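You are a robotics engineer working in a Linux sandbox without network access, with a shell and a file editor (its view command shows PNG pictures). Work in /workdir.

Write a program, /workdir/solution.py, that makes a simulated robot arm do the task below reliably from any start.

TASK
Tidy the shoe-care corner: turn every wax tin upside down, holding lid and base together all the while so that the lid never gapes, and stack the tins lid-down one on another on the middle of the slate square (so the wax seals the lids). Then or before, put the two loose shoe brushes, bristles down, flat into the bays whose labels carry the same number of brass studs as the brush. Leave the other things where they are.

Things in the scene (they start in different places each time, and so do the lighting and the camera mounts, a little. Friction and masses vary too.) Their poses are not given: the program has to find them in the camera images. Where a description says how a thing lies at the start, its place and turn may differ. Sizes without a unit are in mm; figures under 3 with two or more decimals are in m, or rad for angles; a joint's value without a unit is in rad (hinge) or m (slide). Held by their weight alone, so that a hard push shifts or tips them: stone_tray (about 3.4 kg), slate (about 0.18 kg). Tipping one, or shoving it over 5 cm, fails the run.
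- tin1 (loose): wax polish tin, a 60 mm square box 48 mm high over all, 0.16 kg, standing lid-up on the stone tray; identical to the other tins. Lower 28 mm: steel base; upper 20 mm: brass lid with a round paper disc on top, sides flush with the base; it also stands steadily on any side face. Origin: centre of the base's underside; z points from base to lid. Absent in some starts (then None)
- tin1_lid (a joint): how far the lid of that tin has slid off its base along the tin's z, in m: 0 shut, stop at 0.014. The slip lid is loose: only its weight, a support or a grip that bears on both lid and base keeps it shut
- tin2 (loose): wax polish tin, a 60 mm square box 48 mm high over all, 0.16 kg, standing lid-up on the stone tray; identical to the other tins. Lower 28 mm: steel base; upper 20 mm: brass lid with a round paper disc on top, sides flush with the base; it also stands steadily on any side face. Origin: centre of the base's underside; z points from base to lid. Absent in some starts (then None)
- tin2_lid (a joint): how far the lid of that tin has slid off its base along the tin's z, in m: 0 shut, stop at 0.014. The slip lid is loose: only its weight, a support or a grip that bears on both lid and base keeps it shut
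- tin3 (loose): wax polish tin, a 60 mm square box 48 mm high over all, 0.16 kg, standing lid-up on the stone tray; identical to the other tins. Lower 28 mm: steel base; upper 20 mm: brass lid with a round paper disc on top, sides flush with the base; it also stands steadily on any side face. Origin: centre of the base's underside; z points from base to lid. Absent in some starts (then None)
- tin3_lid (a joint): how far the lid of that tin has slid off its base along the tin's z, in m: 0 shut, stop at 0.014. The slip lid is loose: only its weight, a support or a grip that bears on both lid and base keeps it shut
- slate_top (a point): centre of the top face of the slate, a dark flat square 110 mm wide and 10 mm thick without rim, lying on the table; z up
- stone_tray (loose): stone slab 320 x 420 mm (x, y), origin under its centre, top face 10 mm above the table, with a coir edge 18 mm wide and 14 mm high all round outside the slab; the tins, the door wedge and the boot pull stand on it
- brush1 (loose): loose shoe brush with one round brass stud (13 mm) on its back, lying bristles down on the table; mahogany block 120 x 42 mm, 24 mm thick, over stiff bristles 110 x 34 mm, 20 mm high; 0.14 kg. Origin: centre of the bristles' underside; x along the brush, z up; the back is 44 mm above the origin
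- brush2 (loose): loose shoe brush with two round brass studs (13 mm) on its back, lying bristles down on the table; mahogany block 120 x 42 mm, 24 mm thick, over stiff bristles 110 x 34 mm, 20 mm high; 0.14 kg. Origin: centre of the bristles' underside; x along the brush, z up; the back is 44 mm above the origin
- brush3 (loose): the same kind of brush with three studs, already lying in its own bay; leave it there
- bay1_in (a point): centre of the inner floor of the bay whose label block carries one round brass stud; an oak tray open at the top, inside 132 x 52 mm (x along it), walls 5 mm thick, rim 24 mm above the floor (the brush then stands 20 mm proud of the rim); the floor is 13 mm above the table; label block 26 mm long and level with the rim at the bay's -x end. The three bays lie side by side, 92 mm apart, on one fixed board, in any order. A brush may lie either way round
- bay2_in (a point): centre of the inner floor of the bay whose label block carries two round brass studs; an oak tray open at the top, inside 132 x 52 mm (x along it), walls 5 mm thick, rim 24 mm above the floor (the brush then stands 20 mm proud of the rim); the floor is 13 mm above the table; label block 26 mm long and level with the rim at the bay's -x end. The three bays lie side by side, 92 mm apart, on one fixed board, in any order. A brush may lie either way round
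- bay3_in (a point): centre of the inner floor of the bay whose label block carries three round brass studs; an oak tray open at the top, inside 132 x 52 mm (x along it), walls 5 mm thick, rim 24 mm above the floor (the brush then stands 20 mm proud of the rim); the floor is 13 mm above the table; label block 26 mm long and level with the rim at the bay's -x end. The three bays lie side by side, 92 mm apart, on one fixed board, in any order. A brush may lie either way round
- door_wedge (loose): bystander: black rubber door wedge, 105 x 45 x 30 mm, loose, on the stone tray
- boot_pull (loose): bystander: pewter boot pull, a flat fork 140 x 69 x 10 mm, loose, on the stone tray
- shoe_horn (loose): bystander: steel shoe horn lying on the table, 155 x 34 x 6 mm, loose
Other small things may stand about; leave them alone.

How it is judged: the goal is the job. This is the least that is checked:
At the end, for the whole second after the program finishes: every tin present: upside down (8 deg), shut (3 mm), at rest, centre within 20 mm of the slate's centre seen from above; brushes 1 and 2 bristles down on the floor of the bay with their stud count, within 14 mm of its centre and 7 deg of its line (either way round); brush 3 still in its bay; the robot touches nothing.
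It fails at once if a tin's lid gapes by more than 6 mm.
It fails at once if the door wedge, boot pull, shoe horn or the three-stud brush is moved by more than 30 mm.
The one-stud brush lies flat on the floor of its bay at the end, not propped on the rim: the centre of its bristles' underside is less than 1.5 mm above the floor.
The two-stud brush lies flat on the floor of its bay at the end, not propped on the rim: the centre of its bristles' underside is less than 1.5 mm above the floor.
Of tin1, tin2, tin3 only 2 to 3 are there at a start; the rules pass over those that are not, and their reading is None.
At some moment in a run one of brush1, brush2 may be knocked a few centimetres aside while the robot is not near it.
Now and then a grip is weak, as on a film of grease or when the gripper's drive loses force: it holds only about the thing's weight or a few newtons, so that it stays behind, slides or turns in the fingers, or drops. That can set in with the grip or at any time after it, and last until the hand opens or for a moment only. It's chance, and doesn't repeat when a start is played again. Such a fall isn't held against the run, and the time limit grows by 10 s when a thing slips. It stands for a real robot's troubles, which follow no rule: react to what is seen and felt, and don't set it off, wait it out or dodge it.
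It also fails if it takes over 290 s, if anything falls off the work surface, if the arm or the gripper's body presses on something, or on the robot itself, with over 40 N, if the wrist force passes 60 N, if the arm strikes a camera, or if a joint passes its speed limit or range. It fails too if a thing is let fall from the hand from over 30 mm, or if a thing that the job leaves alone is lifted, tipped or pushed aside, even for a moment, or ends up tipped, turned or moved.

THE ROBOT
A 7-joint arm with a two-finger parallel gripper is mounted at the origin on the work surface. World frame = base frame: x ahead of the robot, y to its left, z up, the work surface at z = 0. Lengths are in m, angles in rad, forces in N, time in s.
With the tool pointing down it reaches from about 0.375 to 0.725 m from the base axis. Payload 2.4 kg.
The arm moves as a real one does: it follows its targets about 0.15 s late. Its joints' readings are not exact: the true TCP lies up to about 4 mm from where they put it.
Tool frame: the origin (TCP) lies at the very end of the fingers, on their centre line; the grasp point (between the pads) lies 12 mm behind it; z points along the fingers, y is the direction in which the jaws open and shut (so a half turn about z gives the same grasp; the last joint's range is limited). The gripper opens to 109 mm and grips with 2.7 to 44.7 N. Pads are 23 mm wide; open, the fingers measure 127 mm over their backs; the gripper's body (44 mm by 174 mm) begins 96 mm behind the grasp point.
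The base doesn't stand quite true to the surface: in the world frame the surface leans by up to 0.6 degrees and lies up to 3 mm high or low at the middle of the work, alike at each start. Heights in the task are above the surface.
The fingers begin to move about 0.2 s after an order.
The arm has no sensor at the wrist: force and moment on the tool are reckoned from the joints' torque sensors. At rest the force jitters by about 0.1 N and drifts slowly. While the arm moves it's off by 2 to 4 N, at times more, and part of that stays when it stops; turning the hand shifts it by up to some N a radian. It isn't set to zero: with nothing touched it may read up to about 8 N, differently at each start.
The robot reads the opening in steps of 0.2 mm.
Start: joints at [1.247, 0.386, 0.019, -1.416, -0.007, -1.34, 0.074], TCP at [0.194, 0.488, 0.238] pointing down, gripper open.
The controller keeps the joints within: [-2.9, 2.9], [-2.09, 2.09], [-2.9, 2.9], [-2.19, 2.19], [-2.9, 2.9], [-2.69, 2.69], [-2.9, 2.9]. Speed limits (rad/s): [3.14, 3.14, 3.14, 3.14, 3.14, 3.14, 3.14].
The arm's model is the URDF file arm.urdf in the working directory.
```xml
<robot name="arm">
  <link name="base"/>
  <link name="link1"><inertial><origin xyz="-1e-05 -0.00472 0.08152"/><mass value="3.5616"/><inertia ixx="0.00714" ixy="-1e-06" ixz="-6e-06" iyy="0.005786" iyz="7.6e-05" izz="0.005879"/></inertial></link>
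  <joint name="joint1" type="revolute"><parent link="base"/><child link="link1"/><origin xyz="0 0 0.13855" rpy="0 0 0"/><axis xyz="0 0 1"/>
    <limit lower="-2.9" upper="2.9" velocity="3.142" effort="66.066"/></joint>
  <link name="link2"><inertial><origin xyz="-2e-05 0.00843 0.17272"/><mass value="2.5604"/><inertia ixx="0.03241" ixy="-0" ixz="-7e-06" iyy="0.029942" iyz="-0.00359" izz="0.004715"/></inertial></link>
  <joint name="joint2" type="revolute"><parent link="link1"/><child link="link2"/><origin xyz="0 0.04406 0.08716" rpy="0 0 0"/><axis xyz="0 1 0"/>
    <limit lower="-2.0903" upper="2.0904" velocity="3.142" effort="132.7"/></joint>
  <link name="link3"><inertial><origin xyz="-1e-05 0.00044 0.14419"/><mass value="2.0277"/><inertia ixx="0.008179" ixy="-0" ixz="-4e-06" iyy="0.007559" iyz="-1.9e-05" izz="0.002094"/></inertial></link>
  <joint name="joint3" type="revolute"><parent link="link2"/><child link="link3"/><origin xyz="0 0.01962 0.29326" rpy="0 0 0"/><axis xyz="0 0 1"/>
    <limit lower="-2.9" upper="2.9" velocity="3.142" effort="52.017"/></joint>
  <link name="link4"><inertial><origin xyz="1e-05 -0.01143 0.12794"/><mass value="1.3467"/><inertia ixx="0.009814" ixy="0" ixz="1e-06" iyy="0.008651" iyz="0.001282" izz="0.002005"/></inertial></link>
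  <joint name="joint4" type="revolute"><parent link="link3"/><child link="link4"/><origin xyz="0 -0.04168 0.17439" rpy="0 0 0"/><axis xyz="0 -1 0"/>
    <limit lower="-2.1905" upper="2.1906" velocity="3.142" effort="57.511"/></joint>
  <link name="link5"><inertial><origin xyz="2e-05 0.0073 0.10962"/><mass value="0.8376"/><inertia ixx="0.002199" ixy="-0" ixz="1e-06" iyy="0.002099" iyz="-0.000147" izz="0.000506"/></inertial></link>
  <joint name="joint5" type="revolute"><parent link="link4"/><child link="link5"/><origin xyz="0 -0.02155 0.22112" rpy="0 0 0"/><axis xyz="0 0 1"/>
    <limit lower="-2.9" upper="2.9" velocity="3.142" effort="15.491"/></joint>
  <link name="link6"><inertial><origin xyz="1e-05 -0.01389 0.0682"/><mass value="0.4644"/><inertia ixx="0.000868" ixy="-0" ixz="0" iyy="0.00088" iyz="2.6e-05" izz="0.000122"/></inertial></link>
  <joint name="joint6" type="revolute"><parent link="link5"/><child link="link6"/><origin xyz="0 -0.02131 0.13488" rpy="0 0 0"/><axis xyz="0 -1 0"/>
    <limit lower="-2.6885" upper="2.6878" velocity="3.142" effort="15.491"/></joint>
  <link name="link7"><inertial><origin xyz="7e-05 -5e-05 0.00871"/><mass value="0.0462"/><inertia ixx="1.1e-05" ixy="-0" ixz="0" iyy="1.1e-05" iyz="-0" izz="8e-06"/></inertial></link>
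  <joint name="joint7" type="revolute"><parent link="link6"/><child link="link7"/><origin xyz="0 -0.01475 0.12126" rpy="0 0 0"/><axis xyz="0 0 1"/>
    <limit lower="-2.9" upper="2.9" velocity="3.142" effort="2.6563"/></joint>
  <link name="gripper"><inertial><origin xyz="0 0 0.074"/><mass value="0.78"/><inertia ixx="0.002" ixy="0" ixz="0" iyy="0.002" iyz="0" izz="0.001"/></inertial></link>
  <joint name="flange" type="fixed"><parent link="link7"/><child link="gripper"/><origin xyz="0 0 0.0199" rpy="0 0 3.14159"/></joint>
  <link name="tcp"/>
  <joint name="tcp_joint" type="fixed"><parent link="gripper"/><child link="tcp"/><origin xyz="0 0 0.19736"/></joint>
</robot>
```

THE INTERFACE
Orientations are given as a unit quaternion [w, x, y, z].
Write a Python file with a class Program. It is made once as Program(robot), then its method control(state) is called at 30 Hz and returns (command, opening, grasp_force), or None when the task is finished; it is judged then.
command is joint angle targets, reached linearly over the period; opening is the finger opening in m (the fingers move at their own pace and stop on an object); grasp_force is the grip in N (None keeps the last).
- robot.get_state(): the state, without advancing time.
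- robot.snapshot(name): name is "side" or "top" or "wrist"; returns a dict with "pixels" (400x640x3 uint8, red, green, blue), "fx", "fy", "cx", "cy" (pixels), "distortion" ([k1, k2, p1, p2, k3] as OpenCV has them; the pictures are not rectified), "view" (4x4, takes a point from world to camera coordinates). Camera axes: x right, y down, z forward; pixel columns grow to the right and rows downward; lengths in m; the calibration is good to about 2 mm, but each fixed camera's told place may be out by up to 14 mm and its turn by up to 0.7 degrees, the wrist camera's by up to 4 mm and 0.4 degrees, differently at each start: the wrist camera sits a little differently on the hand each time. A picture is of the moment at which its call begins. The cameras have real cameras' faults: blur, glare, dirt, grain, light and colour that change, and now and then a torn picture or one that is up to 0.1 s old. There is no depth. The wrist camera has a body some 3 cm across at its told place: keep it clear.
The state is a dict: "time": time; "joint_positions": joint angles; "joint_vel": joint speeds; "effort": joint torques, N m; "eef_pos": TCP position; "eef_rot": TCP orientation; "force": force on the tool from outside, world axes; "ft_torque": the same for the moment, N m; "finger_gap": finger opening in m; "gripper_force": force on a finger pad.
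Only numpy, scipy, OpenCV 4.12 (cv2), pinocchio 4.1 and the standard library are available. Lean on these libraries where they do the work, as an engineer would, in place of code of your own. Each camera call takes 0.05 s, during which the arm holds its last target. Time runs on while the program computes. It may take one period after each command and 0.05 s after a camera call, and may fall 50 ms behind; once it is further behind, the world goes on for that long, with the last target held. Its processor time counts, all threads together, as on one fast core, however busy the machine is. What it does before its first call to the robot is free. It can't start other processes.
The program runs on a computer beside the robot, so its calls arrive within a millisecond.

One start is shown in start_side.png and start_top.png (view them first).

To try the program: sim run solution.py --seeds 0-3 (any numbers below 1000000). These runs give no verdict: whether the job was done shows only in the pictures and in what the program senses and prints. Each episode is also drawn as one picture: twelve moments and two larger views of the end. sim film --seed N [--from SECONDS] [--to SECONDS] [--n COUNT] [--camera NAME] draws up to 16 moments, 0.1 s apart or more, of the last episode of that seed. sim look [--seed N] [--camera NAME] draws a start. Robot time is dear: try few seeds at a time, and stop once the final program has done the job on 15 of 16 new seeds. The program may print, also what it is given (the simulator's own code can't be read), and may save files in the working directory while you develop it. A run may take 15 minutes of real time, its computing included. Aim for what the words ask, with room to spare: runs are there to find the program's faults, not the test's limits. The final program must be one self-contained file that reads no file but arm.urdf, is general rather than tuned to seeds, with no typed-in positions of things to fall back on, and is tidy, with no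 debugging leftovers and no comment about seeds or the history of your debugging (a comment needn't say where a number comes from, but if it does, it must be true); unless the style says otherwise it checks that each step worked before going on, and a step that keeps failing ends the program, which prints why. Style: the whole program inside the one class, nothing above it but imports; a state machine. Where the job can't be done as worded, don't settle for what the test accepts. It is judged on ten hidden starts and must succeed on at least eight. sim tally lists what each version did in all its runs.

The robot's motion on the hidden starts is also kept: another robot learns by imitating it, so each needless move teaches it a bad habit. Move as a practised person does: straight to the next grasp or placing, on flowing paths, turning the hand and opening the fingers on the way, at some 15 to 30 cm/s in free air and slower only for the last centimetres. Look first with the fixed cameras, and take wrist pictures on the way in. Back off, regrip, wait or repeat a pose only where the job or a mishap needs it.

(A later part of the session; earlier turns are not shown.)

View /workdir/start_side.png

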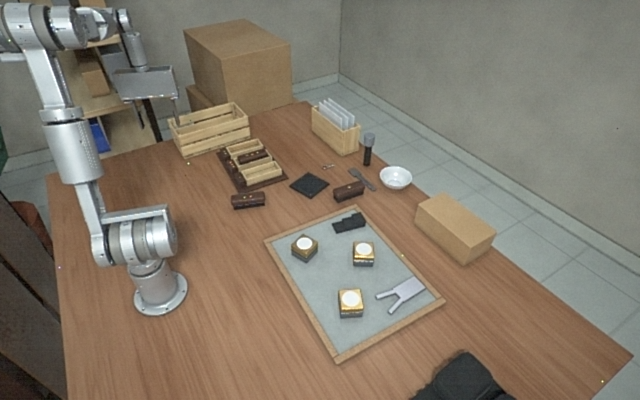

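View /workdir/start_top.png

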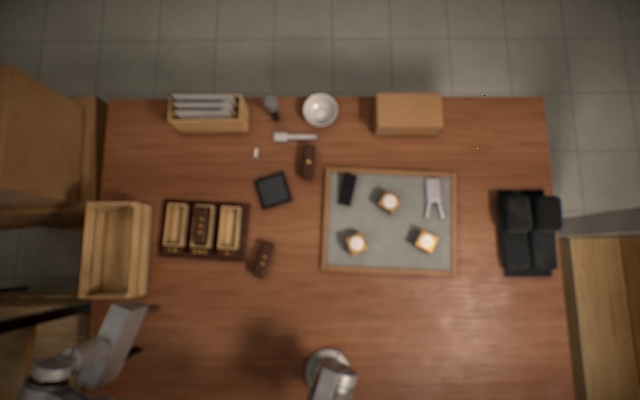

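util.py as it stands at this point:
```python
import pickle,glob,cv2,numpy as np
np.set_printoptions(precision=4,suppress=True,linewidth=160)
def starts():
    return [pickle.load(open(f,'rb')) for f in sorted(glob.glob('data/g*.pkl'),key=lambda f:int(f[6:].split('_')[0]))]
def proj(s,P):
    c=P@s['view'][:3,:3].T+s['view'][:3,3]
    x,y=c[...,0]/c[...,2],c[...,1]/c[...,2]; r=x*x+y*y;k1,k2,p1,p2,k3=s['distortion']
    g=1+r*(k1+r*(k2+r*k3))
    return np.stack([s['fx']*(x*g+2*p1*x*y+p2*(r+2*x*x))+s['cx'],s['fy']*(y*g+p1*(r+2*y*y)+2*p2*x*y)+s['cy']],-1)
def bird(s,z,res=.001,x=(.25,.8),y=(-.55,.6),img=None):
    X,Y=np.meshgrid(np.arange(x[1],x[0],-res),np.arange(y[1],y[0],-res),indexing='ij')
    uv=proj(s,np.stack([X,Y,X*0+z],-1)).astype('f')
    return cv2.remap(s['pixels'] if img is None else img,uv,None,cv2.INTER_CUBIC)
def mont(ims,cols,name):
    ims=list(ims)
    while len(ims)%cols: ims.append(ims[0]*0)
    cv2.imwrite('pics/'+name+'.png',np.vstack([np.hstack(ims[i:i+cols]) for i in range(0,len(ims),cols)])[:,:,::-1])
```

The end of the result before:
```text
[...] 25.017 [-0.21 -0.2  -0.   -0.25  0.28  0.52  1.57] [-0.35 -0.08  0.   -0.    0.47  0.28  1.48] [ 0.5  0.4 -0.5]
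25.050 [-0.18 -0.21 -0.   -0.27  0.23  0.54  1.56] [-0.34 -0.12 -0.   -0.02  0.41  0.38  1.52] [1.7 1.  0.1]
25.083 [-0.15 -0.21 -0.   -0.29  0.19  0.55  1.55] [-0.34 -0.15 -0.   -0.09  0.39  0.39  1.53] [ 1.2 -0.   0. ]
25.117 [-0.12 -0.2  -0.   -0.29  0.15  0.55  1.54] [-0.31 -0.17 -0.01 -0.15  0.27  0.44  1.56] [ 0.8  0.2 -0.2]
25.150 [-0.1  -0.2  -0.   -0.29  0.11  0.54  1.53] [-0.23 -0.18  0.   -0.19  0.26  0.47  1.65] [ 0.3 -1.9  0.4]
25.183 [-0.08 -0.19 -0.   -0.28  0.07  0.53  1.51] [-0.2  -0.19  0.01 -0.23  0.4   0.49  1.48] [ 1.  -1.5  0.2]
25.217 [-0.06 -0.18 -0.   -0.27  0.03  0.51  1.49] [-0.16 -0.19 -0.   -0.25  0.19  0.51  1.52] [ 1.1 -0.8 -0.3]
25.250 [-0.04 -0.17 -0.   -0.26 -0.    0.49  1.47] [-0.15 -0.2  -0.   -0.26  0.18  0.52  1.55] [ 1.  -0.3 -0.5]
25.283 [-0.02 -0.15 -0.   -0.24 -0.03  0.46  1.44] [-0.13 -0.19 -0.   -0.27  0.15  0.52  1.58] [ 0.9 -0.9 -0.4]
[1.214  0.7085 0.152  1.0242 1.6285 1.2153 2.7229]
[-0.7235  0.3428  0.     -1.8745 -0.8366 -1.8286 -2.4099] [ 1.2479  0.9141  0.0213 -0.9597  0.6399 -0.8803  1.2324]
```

```bash
cd /workdir; mkdir -p parts; cat > parts/vision.py <<'E'
    # ------------------------------------------------------------------ shapes

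    @staticmethod
    def frame(x=0.0, y=0.0, z=0.0, yaw=0.0, pitch=0.0, roll=0.0):
        pose = np.eye(4)
        pose[:3, :3] = pin.rpy.rpyToMatrix(float(roll), float(pitch), float(yaw))
        pose[:3, 3] = x, y, z
        return pose

    @staticmethod
    def apply(pose, points):
        return points @ pose[:3, :3].T + pose[:3, 3]

    @staticmethod
    def wrap(angle, period=2 * np.pi):
        return (angle + period / 2) % period - period / 2

    @staticmethod
    def plate(length, width, z, colour, x=0.0, y=0.0):
        """A level rectangle, as a list of one (corners, colour) face."""
        signs = np.array([[1, 1, 0], [-1, 1, 0], [-1, -1, 0], [1, -1, 0]])
        return [(signs * [length / 2, width / 2, 0] + [x, y, z], colour)]

    @staticmethod
    def disc(diameter, z, colour, x=0.0, y=0.0):
        a = np.arange(16) * np.pi / 8
        return [(np.c_[np.cos(a), np.sin(a), 0 * a] * diameter / 2 + [x, y, z], colour)]

    def walls(self, length, width, z0, z1, colour, x=0.0, y=0.0):
        low, high = (self.plate(length, width, z, colour, x, y)[0][0] for z in (z0, z1))
        return [(np.array([low[i - 1], low[i], high[i], high[i - 1]]), colour) for i in range(4)]

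    def block(self, length, width, z0, z1, colour, x=0.0, y=0.0):
        shade = tuple(0.75 * c for c in colour)
        return self.walls(length, width, z0, z1, shade, x, y) + self.plate(length, width, z1, colour, x, y)

    def brush_studs(self, count, y=0.0, z=0.0):
        return [face for i in range(count)
                for face in self.disc(0.013, z + 0.045, self.BRASS, (i - (count - 1) / 2) * 0.022, y)]

    def brush_faces(self, count, y=0.0, z=0.0):
        return (self.walls(0.110, 0.034, z, z + 0.020, self.BRISTLE, y=y)
                + self.block(0.120, 0.042, z + 0.020, z + 0.044, self.MAHOGANY, y=y)
                + self.brush_studs(count, y, z))

    def label_faces(self, count):
        studs = [face for i in range(count)
                 for face in self.disc(0.013, 0.038, self.BRASS, 0.0, (i - (count - 1) / 2) * 0.0175)]
        return self.plate(0.020, 0.058, 0.037, self.MAHOGANY) + studs

    def board_faces(self, filled):
        """The board about its middle bay, with a brush in each of the slots named."""
        faces = self.block(0.188, 0.276, 0.0, 0.009, self.WALNUT, x=-0.013)
        for slot in (-1, 0, 1):
            y = slot * self.BAY_PITCH
            faces += self.block(0.026, 0.062, 0.009, 0.037, self.MAHOGANY, self.LABEL_X, y)
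            faces += self.block(0.142, 0.062, 0.009, 0.037, self.OAK, y=y)
            faces += self.plate(0.132, 0.052, 0.037, self.WALNUT if slot in filled else self.OAK_FLOOR, y=y)
            if slot in filled:
                faces += self.brush_faces(2, y, self.BAY_FLOOR)[4:]
        return faces

    def tin_faces(self):
        """The tin about its centre, z from base to lid."""
        underside = [(self.plate(0.060, 0.060, -0.024, None)[0][0][::-1], self.STEEL)]
        return (underside + self.walls(0.060, 0.060, -0.024, 0.004, self.STEEL)
                + self.block(0.060, 0.060, 0.004, 0.024, self.BRASS) + self.disc(0.047, 0.024, self.PAPER))

    @staticmethod
    def outline(faces, spacing):
        """Points along the faces' edges, with each edge's direction and each face's normal."""
        rows = []
        for corners, _ in faces:
            normal = np.cross(corners[1] - corners[0], corners[2] - corners[1])
            for a, b in zip(corners, np.roll(corners, -1, axis=0)):
                length = np.linalg.norm(b - a)
                count = max(1, round(length / spacing))
                rows += [[a + (b - a) * (i + 0.5) / count, (b - a) / length, normal / np.linalg.norm(normal)]
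                         for i in range(count)]
        return np.array(rows).transpose(1, 0, 2)

    def build_shapes(self):
        self.faces = {
            "tin": self.tin_faces(),
            "slate": self.block(0.110, 0.110, 0.0, 0.010, self.SLATE),
            "tray": self.block(0.356, 0.456, 0.0, 0.012, self.COIR) + self.plate(0.320, 0.420, 0.012, self.STONE),
            "wedge": self.block(0.105, 0.045, 0.0, 0.020, self.BRISTLE),
        }
        rims = [face for slot in (-1, 0, 1) for size in ((0.142, 0.062), (0.132, 0.052))
                for face in self.plate(*size, 0.037, None, y=slot * self.BAY_PITCH)]
        self.edges = {
            "tin": self.outline(self.faces["tin"], 0.008),
            "slate": self.outline(self.faces["slate"], 0.010),
            "board": self.outline(rims, 0.010),
        }
        for count in (1, 2):
            self.edges["brush", count] = self.outline(
                self.plate(0.119, 0.042, 0.037, None) + self.brush_studs(count), 0.008)

    # ---------------------------------------------------------------- pictures

    @staticmethod
    def tones(pixels):
        """Log brightness and two log colour ratios: a change of light only shifts these."""
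        mix = np.array([[1 / 3, 1 / 3, 1 / 3], [1.5, -1.5, 0], [0, 2, -2]], np.float32)
        return cv2.transform(cv2.log(pixels.astype(np.float32) + 20), mix)

    def picture(self, shot, pixels, view, hidden=None):
        return SimpleNamespace(
            pixels=pixels, view=view, eye=np.linalg.inv(view)[:3, 3], lens=shot["distortion"],
            focal=np.array([shot["fx"], shot["fy"]]), centre=np.array([shot["cx"], shot["cy"]]),
            hidden=np.zeros(pixels.shape[:2], np.uint8) if hidden is None else hidden)

    def project(self, pic, points):
        local = self.apply(pic.view, points)
        depth = np.maximum(local[..., 2], 0.02)
        x, y = np.clip(local[..., 0] / depth, -1.2, 1.2), np.clip(local[..., 1] / depth, -1.2, 1.2)
        k1, k2, p1, p2, k3 = pic.lens
        r2 = x * x + y * y
        gain = 1 + r2 * (k1 + r2 * (k2 + r2 * k3))
        return np.stack([x * gain + 2 * p1 * x * y + p2 * (r2 + 2 * x * x),
                         y * gain + 2 * p2 * x * y + p1 * (r2 + 2 * y * y)], -1) * pic.focal + pic.centre

    @staticmethod
    def unseen(pic, uv):
        """Which image points are outside the picture or behind the hand."""
        return cv2.remap(pic.hidden, uv.astype(np.float32), None, cv2.INTER_NEAREST,
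                         borderMode=cv2.BORDER_CONSTANT, borderValue=255) > 0

    def overhead(self, pic, centre, z, half, cell):
        """The picture's tones on a level square grid, and the cells that it doesn't show."""
        steps = np.arange(-half, half + 1) * cell
        x, y = np.meshgrid(centre[0] + steps, centre[1] + steps)
        uv = self.project(pic, np.dstack([x, y, 0 * x + z])).astype(np.float32)
        size = int(cell * pic.focal[0] / np.linalg.norm(pic.eye - [*centre, z])) | 1
        grid = cv2.remap(cv2.blur(pic.pixels, (size, size)), uv, None, cv2.INTER_LINEAR,
                         borderMode=cv2.BORDER_REPLICATE)
        return self.tones(grid), self.unseen(pic, uv)

    def draw(self, faces, pose, eye, z, cell, ground, margin):
        """The tones that a shape at the grid's origin should have in an overhead view."""
        shown = []
        for corners, colour in faces:
            p = self.apply(pose, corners)
            if np.linalg.det([p[1] - p[0], p[2] - p[1], eye - p[0]]) > 0:
                flat = eye[:2] + (p[:, :2] - eye[:2]) * (z - eye[2]) / (p[:, 2:] - eye[2])
                shown.append((round(p[:, 2].mean() + 1e-5, 3), flat / cell, colour))
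        half = np.ceil(np.abs(np.vstack([s[1] for s in shown])).max(0) + margin / cell).astype(int)
        canvas = np.empty((6 * half[1] + 3, 6 * half[0] + 3, 3), np.uint8)
        canvas[:] = ground
        for _, flat, colour in sorted(shown, key=lambda s: s[0]):
            cv2.fillConvexPoly(canvas, np.int32((3 * (flat + half) + 1) * 16), colour, cv2.LINE_8, 4)
        return self.tones(cv2.resize(canvas, tuple(2 * half + 1), interpolation=cv2.INTER_AREA))

    def search(self, pic, faces, rest, yaws, centre, reach, cell, ground, margin=0.012):
        """Correlate a shape with a picture. Returns scores[yaw, row, column] on a grid about centre.

        rest is the shape's pose at x = y = yaw = 0.
        """
        corners = self.apply(rest, np.vstack([c for c, _ in faces]))
        z, n = corners[:, 2].max(), round(reach / cell)
        half = n + int((np.linalg.norm(corners[:, :2], axis=1).max() + 2 * margin + 0.02) / cell)
        tones, unseen = self.overhead(pic, centre, z, half, cell)
        scores = np.zeros((len(yaws), 2 * n + 1, 2 * n + 1), np.float32)
        if unseen.all():
            return scores
        if unseen.any():
            tones[unseen] = np.median(tones[~unseen][::7], axis=0)
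        for k, yaw in enumerate(yaws):
            turn = self.frame(yaw=yaw)[:3, :3]
            template = self.draw(faces, rest, turn.T @ (pic.eye - [*centre, 0]), z, cell, ground, margin)
            middle = n + np.array(template.shape[1::-1]) // 2
            patch = cv2.warpAffine(tones, np.c_[turn[:2, :2], half - turn[:2, :2] @ middle], tuple(2 * middle + 1),
                                   flags=cv2.INTER_LINEAR | cv2.WARP_INVERSE_MAP, borderMode=cv2.BORDER_REPLICATE)
            # A striped fourth channel sets a floor under the contrast, so that bare wood grain scores low.
            stripes = np.full(patch.shape[:2], 0.1, np.float32)
            stripes[::2] = -0.1
            match = cv2.matchTemplate(np.dstack([patch, stripes]), np.dstack([template, 0 * template[..., 0]]),
                                      cv2.TM_CCOEFF_NORMED)
            scores[k] = cv2.warpAffine(match, np.c_[turn[:2, :2], n - turn[:2, :2] @ [n, n]], match.shape)
        return scores * (np.hypot(*np.ogrid[-n:n + 1, -n:n + 1]) <= n + 0.5)

    def best_match(self, pic, faces, rest, yaws, centre, reach, cell, ground, margin=0.012):
        """The best score of a search, and the x, y, yaw at which it lies."""
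        scores = self.search(pic, faces, rest, yaws, centre, reach, cell, ground, margin)
        k, row, column = np.unravel_index(scores.argmax(), scores.shape)
        xy = centre + (np.array([column, row]) - scores.shape[1] // 2) * cell
        return float(scores.max()), np.r_[xy, yaws[k]]

    def fit_edges(self, pic, edges, place, guess, spread, span=12):
        """Refine the parameters of the pose place(parameters) by pulling model edges onto the picture's.

        spread is the guess's standard deviation. Returns the parameters, the share of the visible
        edge points that lie on an edge of the picture, and their number.
        """
        guess, spread = np.array(guess, float), np.array(spread, float)
        pose = place(guess)
        points = self.apply(pose, edges[0])
        ray = pic.eye - points
        facing = np.sum(edges[2] @ pose[:3, :3].T * ray, axis=1) > 0.08 * np.linalg.norm(ray, axis=1)
        uv = self.project(pic, points)
        keep = facing & ~self.unseen(pic, uv[None])[0]
        if keep.sum() < 12:
            return guess, 0.0, 0
        model, uv = edges[0][keep], uv[keep]
        along = self.project(pic, self.apply(pose, model + 0.001 * edges[1][keep])) - uv
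        along /= np.linalg.norm(along, axis=1, keepdims=True) + 1e-9
        across = along[:, ::-1] * [1, -1]
        slope = np.array([np.sum((self.project(pic, self.apply(place(guess + 0.1 * d), model)) - uv) * across, 1)
                          for d in np.diag(spread)]).T / 0.1
        offsets = np.arange(-span - 1, span + 2)
        lines = uv[:, None] + across[:, None] * offsets[:, None]
        profile = self.tones(sum(
            cv2.remap(pic.pixels, np.float32(lines + s * along[:, None]), None, cv2.INTER_LINEAR,
                      borderMode=cv2.BORDER_REPLICATE).astype(np.float32) for s in (-2, 0, 2)) / 3)
        profile = cv2.GaussianBlur(profile, (5, 1), 1.0)
        contrast = np.linalg.norm((profile[:, 2:] - profile[:, :-2]) * [1, 0.5, 0.5], axis=2)
        contrast[self.unseen(pic, lines[:, 1:-1])] = 0
        peak = contrast.max(1, keepdims=True)
        strength = (contrast / (peak + 0.05)) ** 2
        offsets, step = offsets[1:-1], np.zeros(len(guess))
        for width in np.r_[np.geomspace(span / 2, 2, 8), 2, 2, 2, 2]:
            weight = strength * np.exp(-0.5 * ((offsets - (slope @ step)[:, None]) / width) ** 2)
            total = weight.sum(1) + 1e-9
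            trust = 0.1 * np.minimum(total, 1.5)
            step = np.linalg.solve(slope.T * trust @ slope + np.eye(len(guess)),
                                   slope.T @ (trust * (weight @ offsets) / total))
        near = np.abs(offsets - (slope @ step)[:, None]) < 1.6
        found = (contrast * near).max(1) > np.maximum(0.04, 1.6 * np.median(contrast, axis=1))
        return guess + step * spread, float(found.mean()), int(keep.sum())

    def fit_pads(self, shot, pixels, state):
        """The shift of the wrist camera on the hand that puts the pads where the picture shows them."""
        tool = self.tool_pose(state)
        pic = self.picture(shot, pixels, shot["view"])
        rows = []
        for side in (-1, 1):
            y = side * state["finger_gap"] / 2
            rows += [[(x, y, -0.0005), (1, 0, 0), (0, -side, 0)] for x in np.linspace(-0.009, 0.009, 12)]
            rows += [[(-0.0107, y, z), (0, 0, 1), (0, -side, 0)] for z in np.linspace(-0.024, -0.002, 14)]
            rows += [[(0.0107, y + side * d, -0.0005), (0, 1, 0), (1, 0, 0)] for d in (0.0008, 0.0013, 0.0018)]
        edges = np.array(rows, float).transpose(1, 0, 2)
        shift = np.zeros(3)
        for span in (22, 8):
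            shift, share, _ = self.fit_edges(pic, edges, lambda p: tool @ self.frame(*p), shift, [0.003] * 3, span)
        return shift, share

    @staticmethod
    def tool_pose(state):
        pose = np.eye(4)
        pose[:3, :3] = Rotation.from_quat(state["eef_rot"], scalar_first=True).as_matrix()
        pose[:3, 3] = state["eef_pos"]
        return pose

E
cat > parts/head.py <<'E'
from types import SimpleNamespace

import cv2
import numpy as np
import pinocchio as pin
from scipy.spatial.transform import Rotation


class Program:
    TABLE, STONE, COIR, SLATE = (165, 112, 78), (158, 158, 152), (185, 140, 95), (50, 53, 58)
    MAHOGANY, WALNUT, BRISTLE = (100, 66, 54), (78, 54, 45), (40, 38, 36)
    OAK, OAK_FLOOR = (222, 182, 125), (175, 138, 92)
    BRASS, PAPER, STEEL = (205, 163, 70), (228, 226, 222), (100, 99, 100)
    BAY_PITCH, BAY_FLOOR, LABEL_X = 0.092, 0.013, -0.084

E
cat > t1.py <<'E'
from util import *
import time
cv2.setNumThreads(1)
exec(open('parts/head.py').read()+open('parts/vision.py').read())
P=Program();P.build_shapes()
S=starts()
for k,s in enumerate(S):
    w=s['wrist'][0]
    print(k,[ (lambda r:(np.round(r[0]*1e3,1),round(r[1],2)))(P.fit_pads(w,cv2.medianBlur(w['pixels'],3),s['state'])) for w in s['wrist'][:2]])
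def peaks(sc,c,cell,n,r):
    m=sc.max(0).copy();h=m.shape[0]//2;out=[]
    x,y=np.meshgrid(c[0]+(np.arange(2*h+1)-h)*cell,c[1]+(np.arange(2*h+1)-h)*cell)
    m[(np.hypot(x,y)>.8)|(np.hypot(x,y)<.28)]=0
    for i in range(n):
        a=np.unravel_index(m.argmax(),m.shape);out.append('%.2f(%4.0f %4.0f)'%(m[a],x[a]*1e3,y[a]*1e3));m[np.hypot(x-x[a],y-y[a])<r]=0
    return ' '.join(out)
c=np.array([.5,0]);I=np.eye(4);d=np.radians
for name,faces,rest,yaws,cell,g,n,mg in [('tray',P.faces['tray'],I,d(np.arange(0,180,10)),.012,P.TABLE,2,.012),('board',P.board_faces([]),I,d(np.arange(0,360,10)),.008,P.TABLE,2,.012),('slate',P.faces['slate'],I,d(np.arange(0,90,15)),.006,P.TABLE,2,.012),('brush',P.brush_faces(1),I,d(np.arange(0,180,15)),.005,P.TABLE,5,.012),('tin',P.faces['tin'],P.frame(z=.034),d(np.arange(0,90,15)),.004,P.STONE,4,.008)]:
  print(name)
  for k,s in enumerate(S):
    o=[]
    for cam in('top','side'):
        pic=P.picture(s[cam][0],np.median([x['pixels'] for x in s[cam]],0).astype('u1'),s[cam][0]['view'])
        t=time.process_time();sc=P.search(pic,faces,rest,yaws,c,.55,cell,g,mg);t=time.process_time()-t
        o.append(peaks(sc,c,cell,n,.08))
    print(k,' | '.join(o),'%.2f'%t)
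E
python3 t1.py
```

```text
0 [(array([-3. ,  1.2, -1.8]), 1.0), (array([-3. ,  1.2, -1.8]), 1.0)]
1 [(array([-2.3, -2.5, -1.6]), 1.0), (array([-2.3, -2.5, -1.6]), 1.0)]
2 [(array([-3.4,  0.7, -0.3]), 1.0), (array([-3.4,  0.7, -0.3]), 1.0)]
3 [(array([-0.5,  0.2, -2.1]), 1.0), (array([-0.5,  0.2, -2.1]), 1.0)]
4 [(array([-0.2,  0.3,  2.8]), 1.0), (array([-0.2,  0.3,  2.8]), 0.98)]
5 [(array([2. , 1.1, 1.7]), 1.0), (array([2. , 1.1, 1.7]), 1.0)]
6 [(array([-0.7,  1.3, -3.9]), 1.0), (array([-0.7,  1.3, -3.9]), 1.0)]
7 [(array([-1.2, -0.7, -1.1]), 1.0), (array([-1.2, -0.7, -1.1]), 1.0)]
8 [(array([-1.4, -1.3, -1.4]), 1.0), (array([-1.4, -1.3, -1.4]), 1.0)]
9 [(array([-0.4,  1.7, -1.7]), 1.0), (array([-0.4,  1.8, -1.7]), 0.98)]
10 [(array([-3.2, -2.7,  1.1]), 0.84), (array([-3.2, -2.7,  1.1]), 0.84)]
11 [(array([-3.9,  1.6,  0.9]), 1.0), (array([-3.9,  1.6,  0.9]), 1.0)]
tray
0 0.65( 572 -252) 0.46( 572 -336) | 0.70( 560 -252) 0.48( 548 -336) 0.06
1 0.75( 500 -288) 0.44( 464 -360) | 0.72( 512 -324) 0.43( 512 -240) 0.06
2 0.66( 572 -228) 0.51( 572 -312) | 0.72( 572 -216) 0.52( 572 -300) 0.06
3 0.60( 548 -252) 0.43( 548 -336) | 0.65( 560 -252) 0.43( 524 -324) 0.07
4 0.61( 464 -264) 0.38( 392 -300) | 0.65( 464 -276) 0.43( 500 -348) 0.06
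5 0.70( 560 -216) 0.49( 560 -300) | 0.71( 572 -216) 0.52( 572 -300) 0.06
6 0.66( 488 -216) 0.49( 524 -288) | 0.62( 500 -204) 0.45( 500 -288) 0.06
7 0.59( 548 -288) 0.40( 572 -372) | 0.66( 548 -276) 0.47( 512 -348) 0.06
8 0.59( 560 -228) 0.47( 560 -324) | 0.67( 560 -240) 0.47( 560 -324) 0.06
9 0.60( 572 -276) 0.46( 536 -348) | 0.70( 536 -276) 0.43( 500 -348) 0.06
10 0.64( 572 -252) 0.45( 572 -336) | 0.67( 572 -240) 0.44(  56  288) 0.06
11 0.71( 536 -312) 0.43( 536 -228) | 0.70( 560 -300) 0.48( 596 -372) 0.06
board
0 0.44( 524  408) 0.37( 524  496) | 0.62( 500  384) 0.50( 508  480) 0.21
1 0.50( 484  416) 0.35( 476  320) | 0.50( 492  368) 0.35( 396  448) 0.21
2 0.54( 532  336) 0.38( 532  424) | 0.53( 532  344) 0.39( 548 -544) 0.21
3 0.50( 516  384) 0.38( 524  472) | 0.56( 524  368) 0.44( 524  464) 0.21
4 0.55( 532  336) 0.39( 532  424) | 0.54( 524  328) 0.40( 532 -536) 0.21
5 0.49( 540  328) 0.39( 540  240) | 0.59( 540  328) 0.47( 540  248) 0.21
6 0.50( 492  408) 0.34( 500  496) | 0.53( 516  408) 0.41( 564 -528) 0.20
7 0.50( 572  320) 0.41( 580  408) | 0.58( 572  320) 0.41( 532 -552) 0.21
8 0.51( 540  328) 0.49( 540  424) | 0.63( 532  304) 0.51( 532  400) 0.21
9 0.53( 508  392) 0.32( 508  480) | 0.56( 484  384) 0.42( 548  208) 0.20
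10 0.53( 484  408) 0.52( 484  320) | 0.57( 484  424) 0.37( 484  336) 0.20
11 0.55( 524  288) 0.43( 524  200) | 0.54( 548  296) 0.46( 548  208) 0.20
slate
0 0.69( 536  114) 0.43( 680  102) | 0.78( 518  108) 0.44( 668  -90) 0.04
1 0.81( 554  144) 0.48( 608 -144) | 0.79( 560  114) 0.44( 416 -168) 0.04
2 0.82( 524  114) 0.44( 686  -84) | 0.75( 524  126) 0.45( 692  -66) 0.04
3 0.76( 536  144) 0.38( 668 -114) | 0.76( 536  144) 0.41( 674  -96) 0.04
4 0.83( 500   54) 0.45( 608 -150) | 0.76( 494   48) 0.44( 608 -156) 0.04
5 0.87( 476  102) 0.50( 674  -72) | 0.80( 476  114) 0.47( 686  -54) 0.05
6 0.70( 602  180) 0.42( 608  -78) | 0.75( 620  198) 0.43( 632  -48) 0.04
7 0.83( 434   78) 0.42( 686 -168) | 0.78( 428   90) 0.44( 680 -156) 0.04
8 0.82( 536   96) 0.49( 656  -66) | 0.75( 524   84) 0.48( 338  282) 0.04
9 0.79( 482  180) 0.44( 656 -114) | 0.76( 458  180) 0.51( 284  360) 0.04
10 0.80( 536   78) 0.48( 674  -96) | 0.82( 530   96) 0.50( 674  162) 0.04
11 0.82( 464   72) 0.56( 296  330) | 0.78( 482   84) 0.53( 314  336) 0.04
brush
0 0.53( 670 -100) 0.49( 435  495) 0.39( 325  380) 0.36( 435  410) 0.34( 545  250) | 0.59( 650  -95) 0.56( 515  100) 0.56( 650   75) 0.50( 415  480) 0.47( 515  330) 0.15
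1 0.56( 695   40) 0.51( 600 -135) 0.48( 395  505) 0.47( 385  330) 0.39( 500  265) | 0.59( 695    0) 0.56( 615 -160) 0.55( 340  315) 0.55( 505  400) 0.54( 555  105) 0.15
2 0.49( 670  -75) 0.41( 345  295) 0.41( 440  420) 0.39( 450  240) 0.39( 550  105) | 0.58( 675  -55) 0.52( 545  370) 0.51( 675  130) 0.51( 535  160) 0.50( 530 -550) 0.15
3 0.53( 655  -95) 0.41( 435  475) 0.40( 520  325) 0.37( 430  390) 0.36( 550  530) | 0.60( 530  130) 0.60( 655  -80) 0.49( 665   75) 0.47( 510 -550) 0.44( 435  460) 0.15
4 0.50( 600 -130) 0.49( 440  245) 0.43( 440  425) 0.42( 545  485) 0.40( 535  370) | 0.61( 605 -130) 0.58( 490   40) 0.54( 280  300) 0.54( 645  110) 0.41( 500 -550) 0.15
5 0.54( 665  -65) 0.43( 495   95) 0.40( 450  245) 0.39( 760 -245) 0.38( 585  450) | 0.62( 670  -50) 0.59( 470   95) 0.53( 670  120) 0.49( 565  460) 0.47( 345  275) 0.14
6 0.53( 595  -70) 0.41( 405  315) 0.37( 410  495) 0.35( 300  365) 0.33( 590  210) | 0.62( 610  -50) 0.60( 610  195) 0.53( 455 -550) 0.43( 425  445) 0.42( 530  445) 0.15
7 0.55( 665 -160) 0.41( 460   85) 0.41( 490  410) 0.38( 600  130) 0.37( 485  230) | 0.60( 665 -140) 0.57( 425   80) 0.48( 350  380) 0.46( 600  100) 0.43( 485  390) 0.14
8 0.50( 650  -60) 0.45( 340  285) 0.41( 500  100) 0.40( 455  420) 0.40( 450  335) | 0.59( 650  -70) 0.55( 655   85) 0.55( 445  375) 0.49( 320  255) 0.48( 525   75) 0.15
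9 0.53( 645  -95) 0.48( 305  345) 0.43( 420  480) 0.42( 535  430) 0.42( 575   85) | 0.56( 275  330) 0.56( 495  420) 0.54( 450  170) 0.53( 620  -90) 0.52( 510 -550) 0.15
10 0.54( 665  -80) 0.53( 290  315) 0.49( 395  325) 0.44( 400  415) 0.42( 665  125) | 0.68( 660  140) 0.58( 665  -60) 0.55( 495  550) 0.52( 525   85) 0.52( 500 -550) 0.15
11 0.45( 435  290) 0.45( 645 -155) 0.43( 625  125) 0.39( 440  375) 0.38( 430  210) | 0.64( 675 -140) 0.56( 640  100) 0.55( 310  305) 0.54( 565  425) 0.52( 480   75) 0.15
tin
0 0.52( 512 -108) 0.50( 652 -248) 0.22( 708    4) 0.19( 480  504) | 0.47( 632 -248) 0.40( 492 -116) 0.34( 516 -528) 0.26( 432 -524) 0.14
1 0.52( 556 -288) 0.49( 420 -376) 0.20( 644  160) 0.20( 428  420) | 0.63( 428 -408) 0.62( 560 -320) 0.29( 548 -540) 0.25( 456 -552) 0.13
2 0.57( 496 -104) 0.51( 656 -224) 0.25( 468  548) 0.24( 720   60) | 0.50( 496  -92) 0.48( 656 -208) 0.31( 552 -512) 0.24( 396 -476) 0.13
3 0.53( 496 -148) 0.46( 612 -248) 0.43( 468 -352) 0.22( 468  396) | 0.57( 500 -144) 0.56( 468 -336) 0.53( 612 -240) 0.32( 544 -520) 0.13
4 0.57( 544 -264) 0.54( 440 -132) 0.51( 364 -328) 0.21( 556  256) | 0.59( 368 -336) 0.52( 548 -272) 0.43( 440 -144) 0.33( 408 -544) 0.13
5 0.55( 628 -216) 0.55( 484  -80) 0.20( 492  336) 0.19( 756   20) | 0.56( 632 -208) 0.38( 488  -72) 0.26( 584 -540) 0.25( 388 -428) 0.13
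6 0.53( 432 -112) 0.51( 540 -228) 0.50( 392 -292) 0.25( 448  504) | 0.64( 404 -276) 0.60( 552 -208) 0.56( 444  -96) 0.23( 456 -464) 0.13
7 0.54( 444 -380) 0.50( 632 -296) 0.49( 512 -168) 0.23( 532  416) | 0.53( 440 -364) 0.47( 508 -156) 0.40( 624 -284) 0.33( 552 -524) 0.13
8 0.53( 468 -112) 0.52( 616 -212) 0.21( 492  432) 0.21( 708   44) | 0.56( 612 -216) 0.46( 464 -120) 0.24( 484 -508) 0.24( 396 -444) 0.13
9 0.45( 468 -164) 0.38( 624 -252) 0.34( 480 -368) 0.21( 456  312) | 0.63( 460 -364) 0.58( 596 -248) 0.50( 444 -164) 0.34( 552 -520) 0.14
10 0.55( 500 -120) 0.51( 632 -236) 0.48( 508 -344) 0.21( 776   40) | 0.61( 508 -328) 0.56( 632 -216) 0.39( 500 -100) 0.30( 532 -504) 0.13
11 0.45( 608 -304) 0.44( 488 -188) 0.19( 384  320) 0.19( 676   32) | 0.55( 632 -296) 0.49( 508 -176) 0.33( 584 -536) 0.31( 436 -544) 0.13
```

```bash
cd /workdir; cat > parts/survey.py <<'E'
    # ----------------------------------------------------------- fixed cameras

    def cover(self, pic, faces, pose, grow=0):
        """Mark what a shape hides in a picture."""
        for corners, _ in faces:
            polygon = np.int32(self.project(pic, self.apply(pose, corners)).round())
            cv2.fillConvexPoly(pic.hidden, polygon, 255)
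            if grow:
                cv2.polylines(pic.hidden, [polygon], True, 255, 2 * grow)

    def on_tray(self, xy, margin=0.0):
        turn = self.frame(yaw=self.tray[2])[:2, :2]
        return np.all(np.abs((xy - self.tray[:2]) @ turn) < np.array([0.160, 0.210]) + margin, axis=-1)

    def find(self, pics, faces, rest, yaws, cell, ground, count=1, centre=None, reach=0.56, slack=0.012,
             allowed=None, margin=0.012):
        """The best places of a shape by both fixed cameras, which may disagree by slack.

        Returns a list of (score, [x, y, yaw], each camera's own x, y), best first.
        """
        centre = np.array([np.mean(self.WORK_RING), 0.0]) if centre is None else centre
        n, give = round(reach / cell), round(slack / cell)
        xy = centre + (np.dstack(np.meshgrid(*[np.arange(2 * n + 1)] * 2)) - n) * cell
        scores = [self.search(pic, faces, rest, yaws, centre, reach, cell, ground, margin) for pic in pics]
        kernel = cv2.getStructuringElement(cv2.MORPH_ELLIPSE, (2 * give + 1, 2 * give + 1))
        joint = np.array([(top + cv2.dilate(side, kernel)) / 2 for top, side in zip(*scores)])
        radius = np.linalg.norm(xy, axis=2)
        joint *= (radius > self.WORK_RING[0]) & (radius < self.WORK_RING[1])
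        if allowed is not None:
            joint *= allowed(xy)
        found = []
        for _ in range(count):
            k, row, column = np.unravel_index(joint.argmax(), joint.shape)
            distance = np.linalg.norm(xy - xy[row, column], axis=2)
            other = xy.reshape(-1, 2)[np.where(distance <= slack + cell, scores[1][k], -1).argmax()]
            found.append((float(joint.max()), np.r_[(xy[row, column] + other) / 2, yaws[k]], (xy[row, column], other)))
            joint[:, distance < 0.075] = 0
        return found

    def shifted(self, pic, shift):
        """A picture whose camera is taken to stand shift (x, y) further."""
        moved = copy.copy(pic)
        moved.view, moved.eye = pic.view @ self.frame(*-shift), pic.eye + [*shift, 0]
        moved.hidden = pic.hidden.copy()
        return moved

    def find_fixtures(self, pics):
        """Find tray, slate, board and wedge, and bring the two fixed cameras into agreement."""
        flat, fan = np.eye(4), np.radians(np.arange(-9, 10, 3))
        tray = self.find(pics, self.faces["tray"], flat, np.radians(range(0, 180, 10)), 0.014, self.TABLE, slack=0.04)
        self.tray = tray[0][1]
        slate = self.find(pics, self.faces["slate"], flat, np.radians(range(0, 90, 15)), 0.007, self.TABLE,
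                          slack=0.045, allowed=lambda xy: ~self.on_tray(xy, 0.04))
        slate = self.find(pics, self.faces["slate"], flat, slate[0][1][2] + fan, 0.003, self.TABLE,
                          centre=slate[0][1][:2], reach=0.04, slack=0.045)[0]
        self.camera_shifts = [slate[1][:2] - own for own in slate[2]]
        pics = [self.shifted(pic, shift) for pic, shift in zip(pics, self.camera_shifts)]
        self.tray = self.find(pics, self.faces["tray"], flat, self.tray[2] + fan, 0.005, self.TABLE,
                              centre=self.tray[:2], reach=0.03)[0][1]
        rough = self.find(pics, self.board_faces([]), flat, np.radians(range(-180, 180, 12)), 0.010, self.TABLE,
                          count=2, allowed=lambda xy: ~self.on_tray(xy, 0.08))
        boards = [(self.find(pics, self.board_faces([slot]), flat, guess[2] + fan, 0.005, self.TABLE,
                             centre=guess[:2], reach=0.02)[0], slot) for _, guess, _ in rough for slot in (-1, 0, 1)]
        board, self.taken_slot = max(boards, key=lambda b: b[0][0])
        self.wedge = self.find(pics, self.faces["wedge"], self.frame(z=0.010), np.radians(range(0, 180, 20)), 0.007,
                               self.STONE, centre=self.tray[:2], reach=0.25, allowed=self.on_tray)[0][1]
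        self.slate, self.board = self.thing("slate", slate[1]), self.thing("board", board[1])
        self.dbg = (tray[0][0], slate[0], sorted(b[0][0] for b in boards)[-2:])
        return min(tray[0][0], slate[0], board[0]) > 0.3

    def find_tins(self, pics):
        """Candidates for tins standing lid-up on the tray."""
        return self.find(pics, self.faces["tin"], self.frame(z=0.034), np.radians(range(0, 90, 10)), 0.003,
                         self.STONE, 3, self.tray[:2], 0.25, allowed=lambda xy: self.on_tray(xy, -0.01), margin=0.008)

    def find_brushes(self, pics, count):
        """Candidates for brushes lying on the table."""
        pics = [self.shifted(pic, np.zeros(2)) for pic in pics]
        for pic in pics:
            self.cover(pic, self.faces["tray"], self.frame(*self.tray[:2], 0, self.tray[2]), 1)
            self.cover(pic, self.faces["slate"], self.pose_of(self.slate), 1)
            self.cover(pic, self.board_faces([]), self.pose_of(self.board), 1)
        return self.find(pics, self.brush_faces(1), np.eye(4), np.radians(range(0, 180, 15)), 0.005, self.TABLE,
                         count, allowed=lambda xy: ~self.on_tray(xy, 0.02))

    def thing(self, kind, guess, z=0.0, pitch=0.0):
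        """What is known of one thing. at is its x, y, z, yaw; sightings are the wrist camera's fits."""
        return SimpleNamespace(kind=kind, at=np.array([guess[0], guess[1], z, guess[2]]), pitch=pitch, sightings=[],
                               votes=np.zeros(2), failures=0)

    def pose_of(self, thing):
        return self.frame(*thing.at, thing.pitch)

E
sed -i '1i import copy' parts/head.py; echo "    WORK_RING = (0.25, 0.80)
" >> parts/head.py
cat > t2.py <<'E'
from util import *
import time
cv2.setNumThreads(1)
exec(''.join(open('parts/%s.py'%n).read() for n in('head','vision','survey')))
P=Program();P.build_shapes()
ims=[]
for k,s in enumerate(starts()):
    t=time.process_time()
    pics=[P.picture(s[c][0],np.median([x['pixels'] for x in s[c]],0).astype('u1'),s[c][0]['view']) for c in('top','side')]
    P.find_fixtures(pics);pics=[P.shifted(p,x) for p,x in zip(pics,P.camera_shifts)]
    t1=time.process_time()-t
    T=P.find_tins(pics);B=P.find_brushes(pics,4)
    print(k,'%.2f %.2f'%(t1,time.process_time()-t),np.hstack(P.dbg).round(2),P.taken_slot,np.round([t[0] for t in T],2),np.round([t[0] for t in B],2),B[2][1])
    im=cv2.resize(pics[0].pixels,None,fx=2,fy=2)
    def dr(f,T):
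        for c,_ in f: cv2.polylines(im,[np.int32(P.project(pics[0],P.apply(T,c))*2+.5)],True,(0,255,0))
    dr(P.board_faces([P.taken_slot])[5:],P.pose_of(P.board));dr(P.faces['slate'],P.pose_of(P.slate));dr(P.faces['tray'][-1:],P.frame(*P.tray[:2],0,P.tray[2]));dr(P.faces['wedge'][-1:],P.frame(*P.wedge[:2],0,P.wedge[2]))
    for t in T:
        if t[0]>.3: dr(P.faces['tin'][-2:],P.frame(*t[1][:2],.034,t[1][2]))
    for t in B[:2]: dr(P.brush_faces(1)[-2:],P.frame(*t[1][:2],0,t[1][2]))
    ims.append(im[240:600,300:1000])
mont(ims,3,'a')
E
python3 t2.py
```

View /workdir/pics/a.png

```text
0 1.08 1.60 [0.69 0.72 0.36 0.54] -1 [0.54 0.54 0.11] [0.47 0.44 0.36 0.27] [ 0.5325 -0.56    2.0944]
1 1.00 1.53 [0.76 0.8  0.41 0.64] 0 [0.62 0.61 0.11] [0.57 0.56 0.27 0.23] [0.305  0.105  1.5708]
2 1.07 1.57 [0.72 0.78 0.45 0.61] 0 [0.59 0.54 0.13] [0.48 0.43 0.38 0.27] [ 0.555  -0.56    2.0944]
3 1.03 1.54 [0.65 0.75 0.38 0.54] -1 [0.61 0.57 0.56] [0.4  0.4  0.35 0.26] [ 0.51  -0.555  0.   ]
4 0.96 1.51 [0.65 0.78 0.46 0.58] 0 [0.62 0.61 0.57] [0.48 0.43 0.37 0.25] [ 0.53   -0.56    2.0944]
5 1.01 1.53 [0.73 0.81 0.44 0.63] 1 [0.61 0.5  0.12] [0.53 0.46 0.32 0.29] [ 0.545  -0.56    0.2618]
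6 1.02 1.58 [0.65 0.72 0.44 0.57] 0 [0.6  0.59 0.58] [0.51 0.44 0.28 0.28] [ 0.535  -0.56    2.0944]
7 1.06 1.59 [0.65 0.82 0.43 0.56] 0 [0.57 0.56 0.53] [0.47 0.43 0.35 0.24] [ 0.535  -0.56    2.0944]
8 1.07 1.75 [0.65 0.79 0.46 0.59] -1 [0.58 0.58 0.14] [0.54 0.45 0.3  0.26] [ 0.485 -0.555  0.   ]
9 1.31 1.83 [0.68 0.78 0.35 0.59] 0 [0.57 0.54 0.54] [0.57 0.56 0.36 0.26] [ 0.5475 -0.56    2.3562]
10 1.00 1.53 [0.68 0.81 0.38 0.63] 1 [0.6  0.6  0.54] [0.55 0.54 0.37 0.26] [ 0.5  -0.56  0.  ]
11 0.97 1.48 [0.71 0.78 0.45 0.59] 1 [0.56 0.55 0.11] [0.47 0.43 0.34 0.28] [ 0.545  -0.56    2.0944]
```

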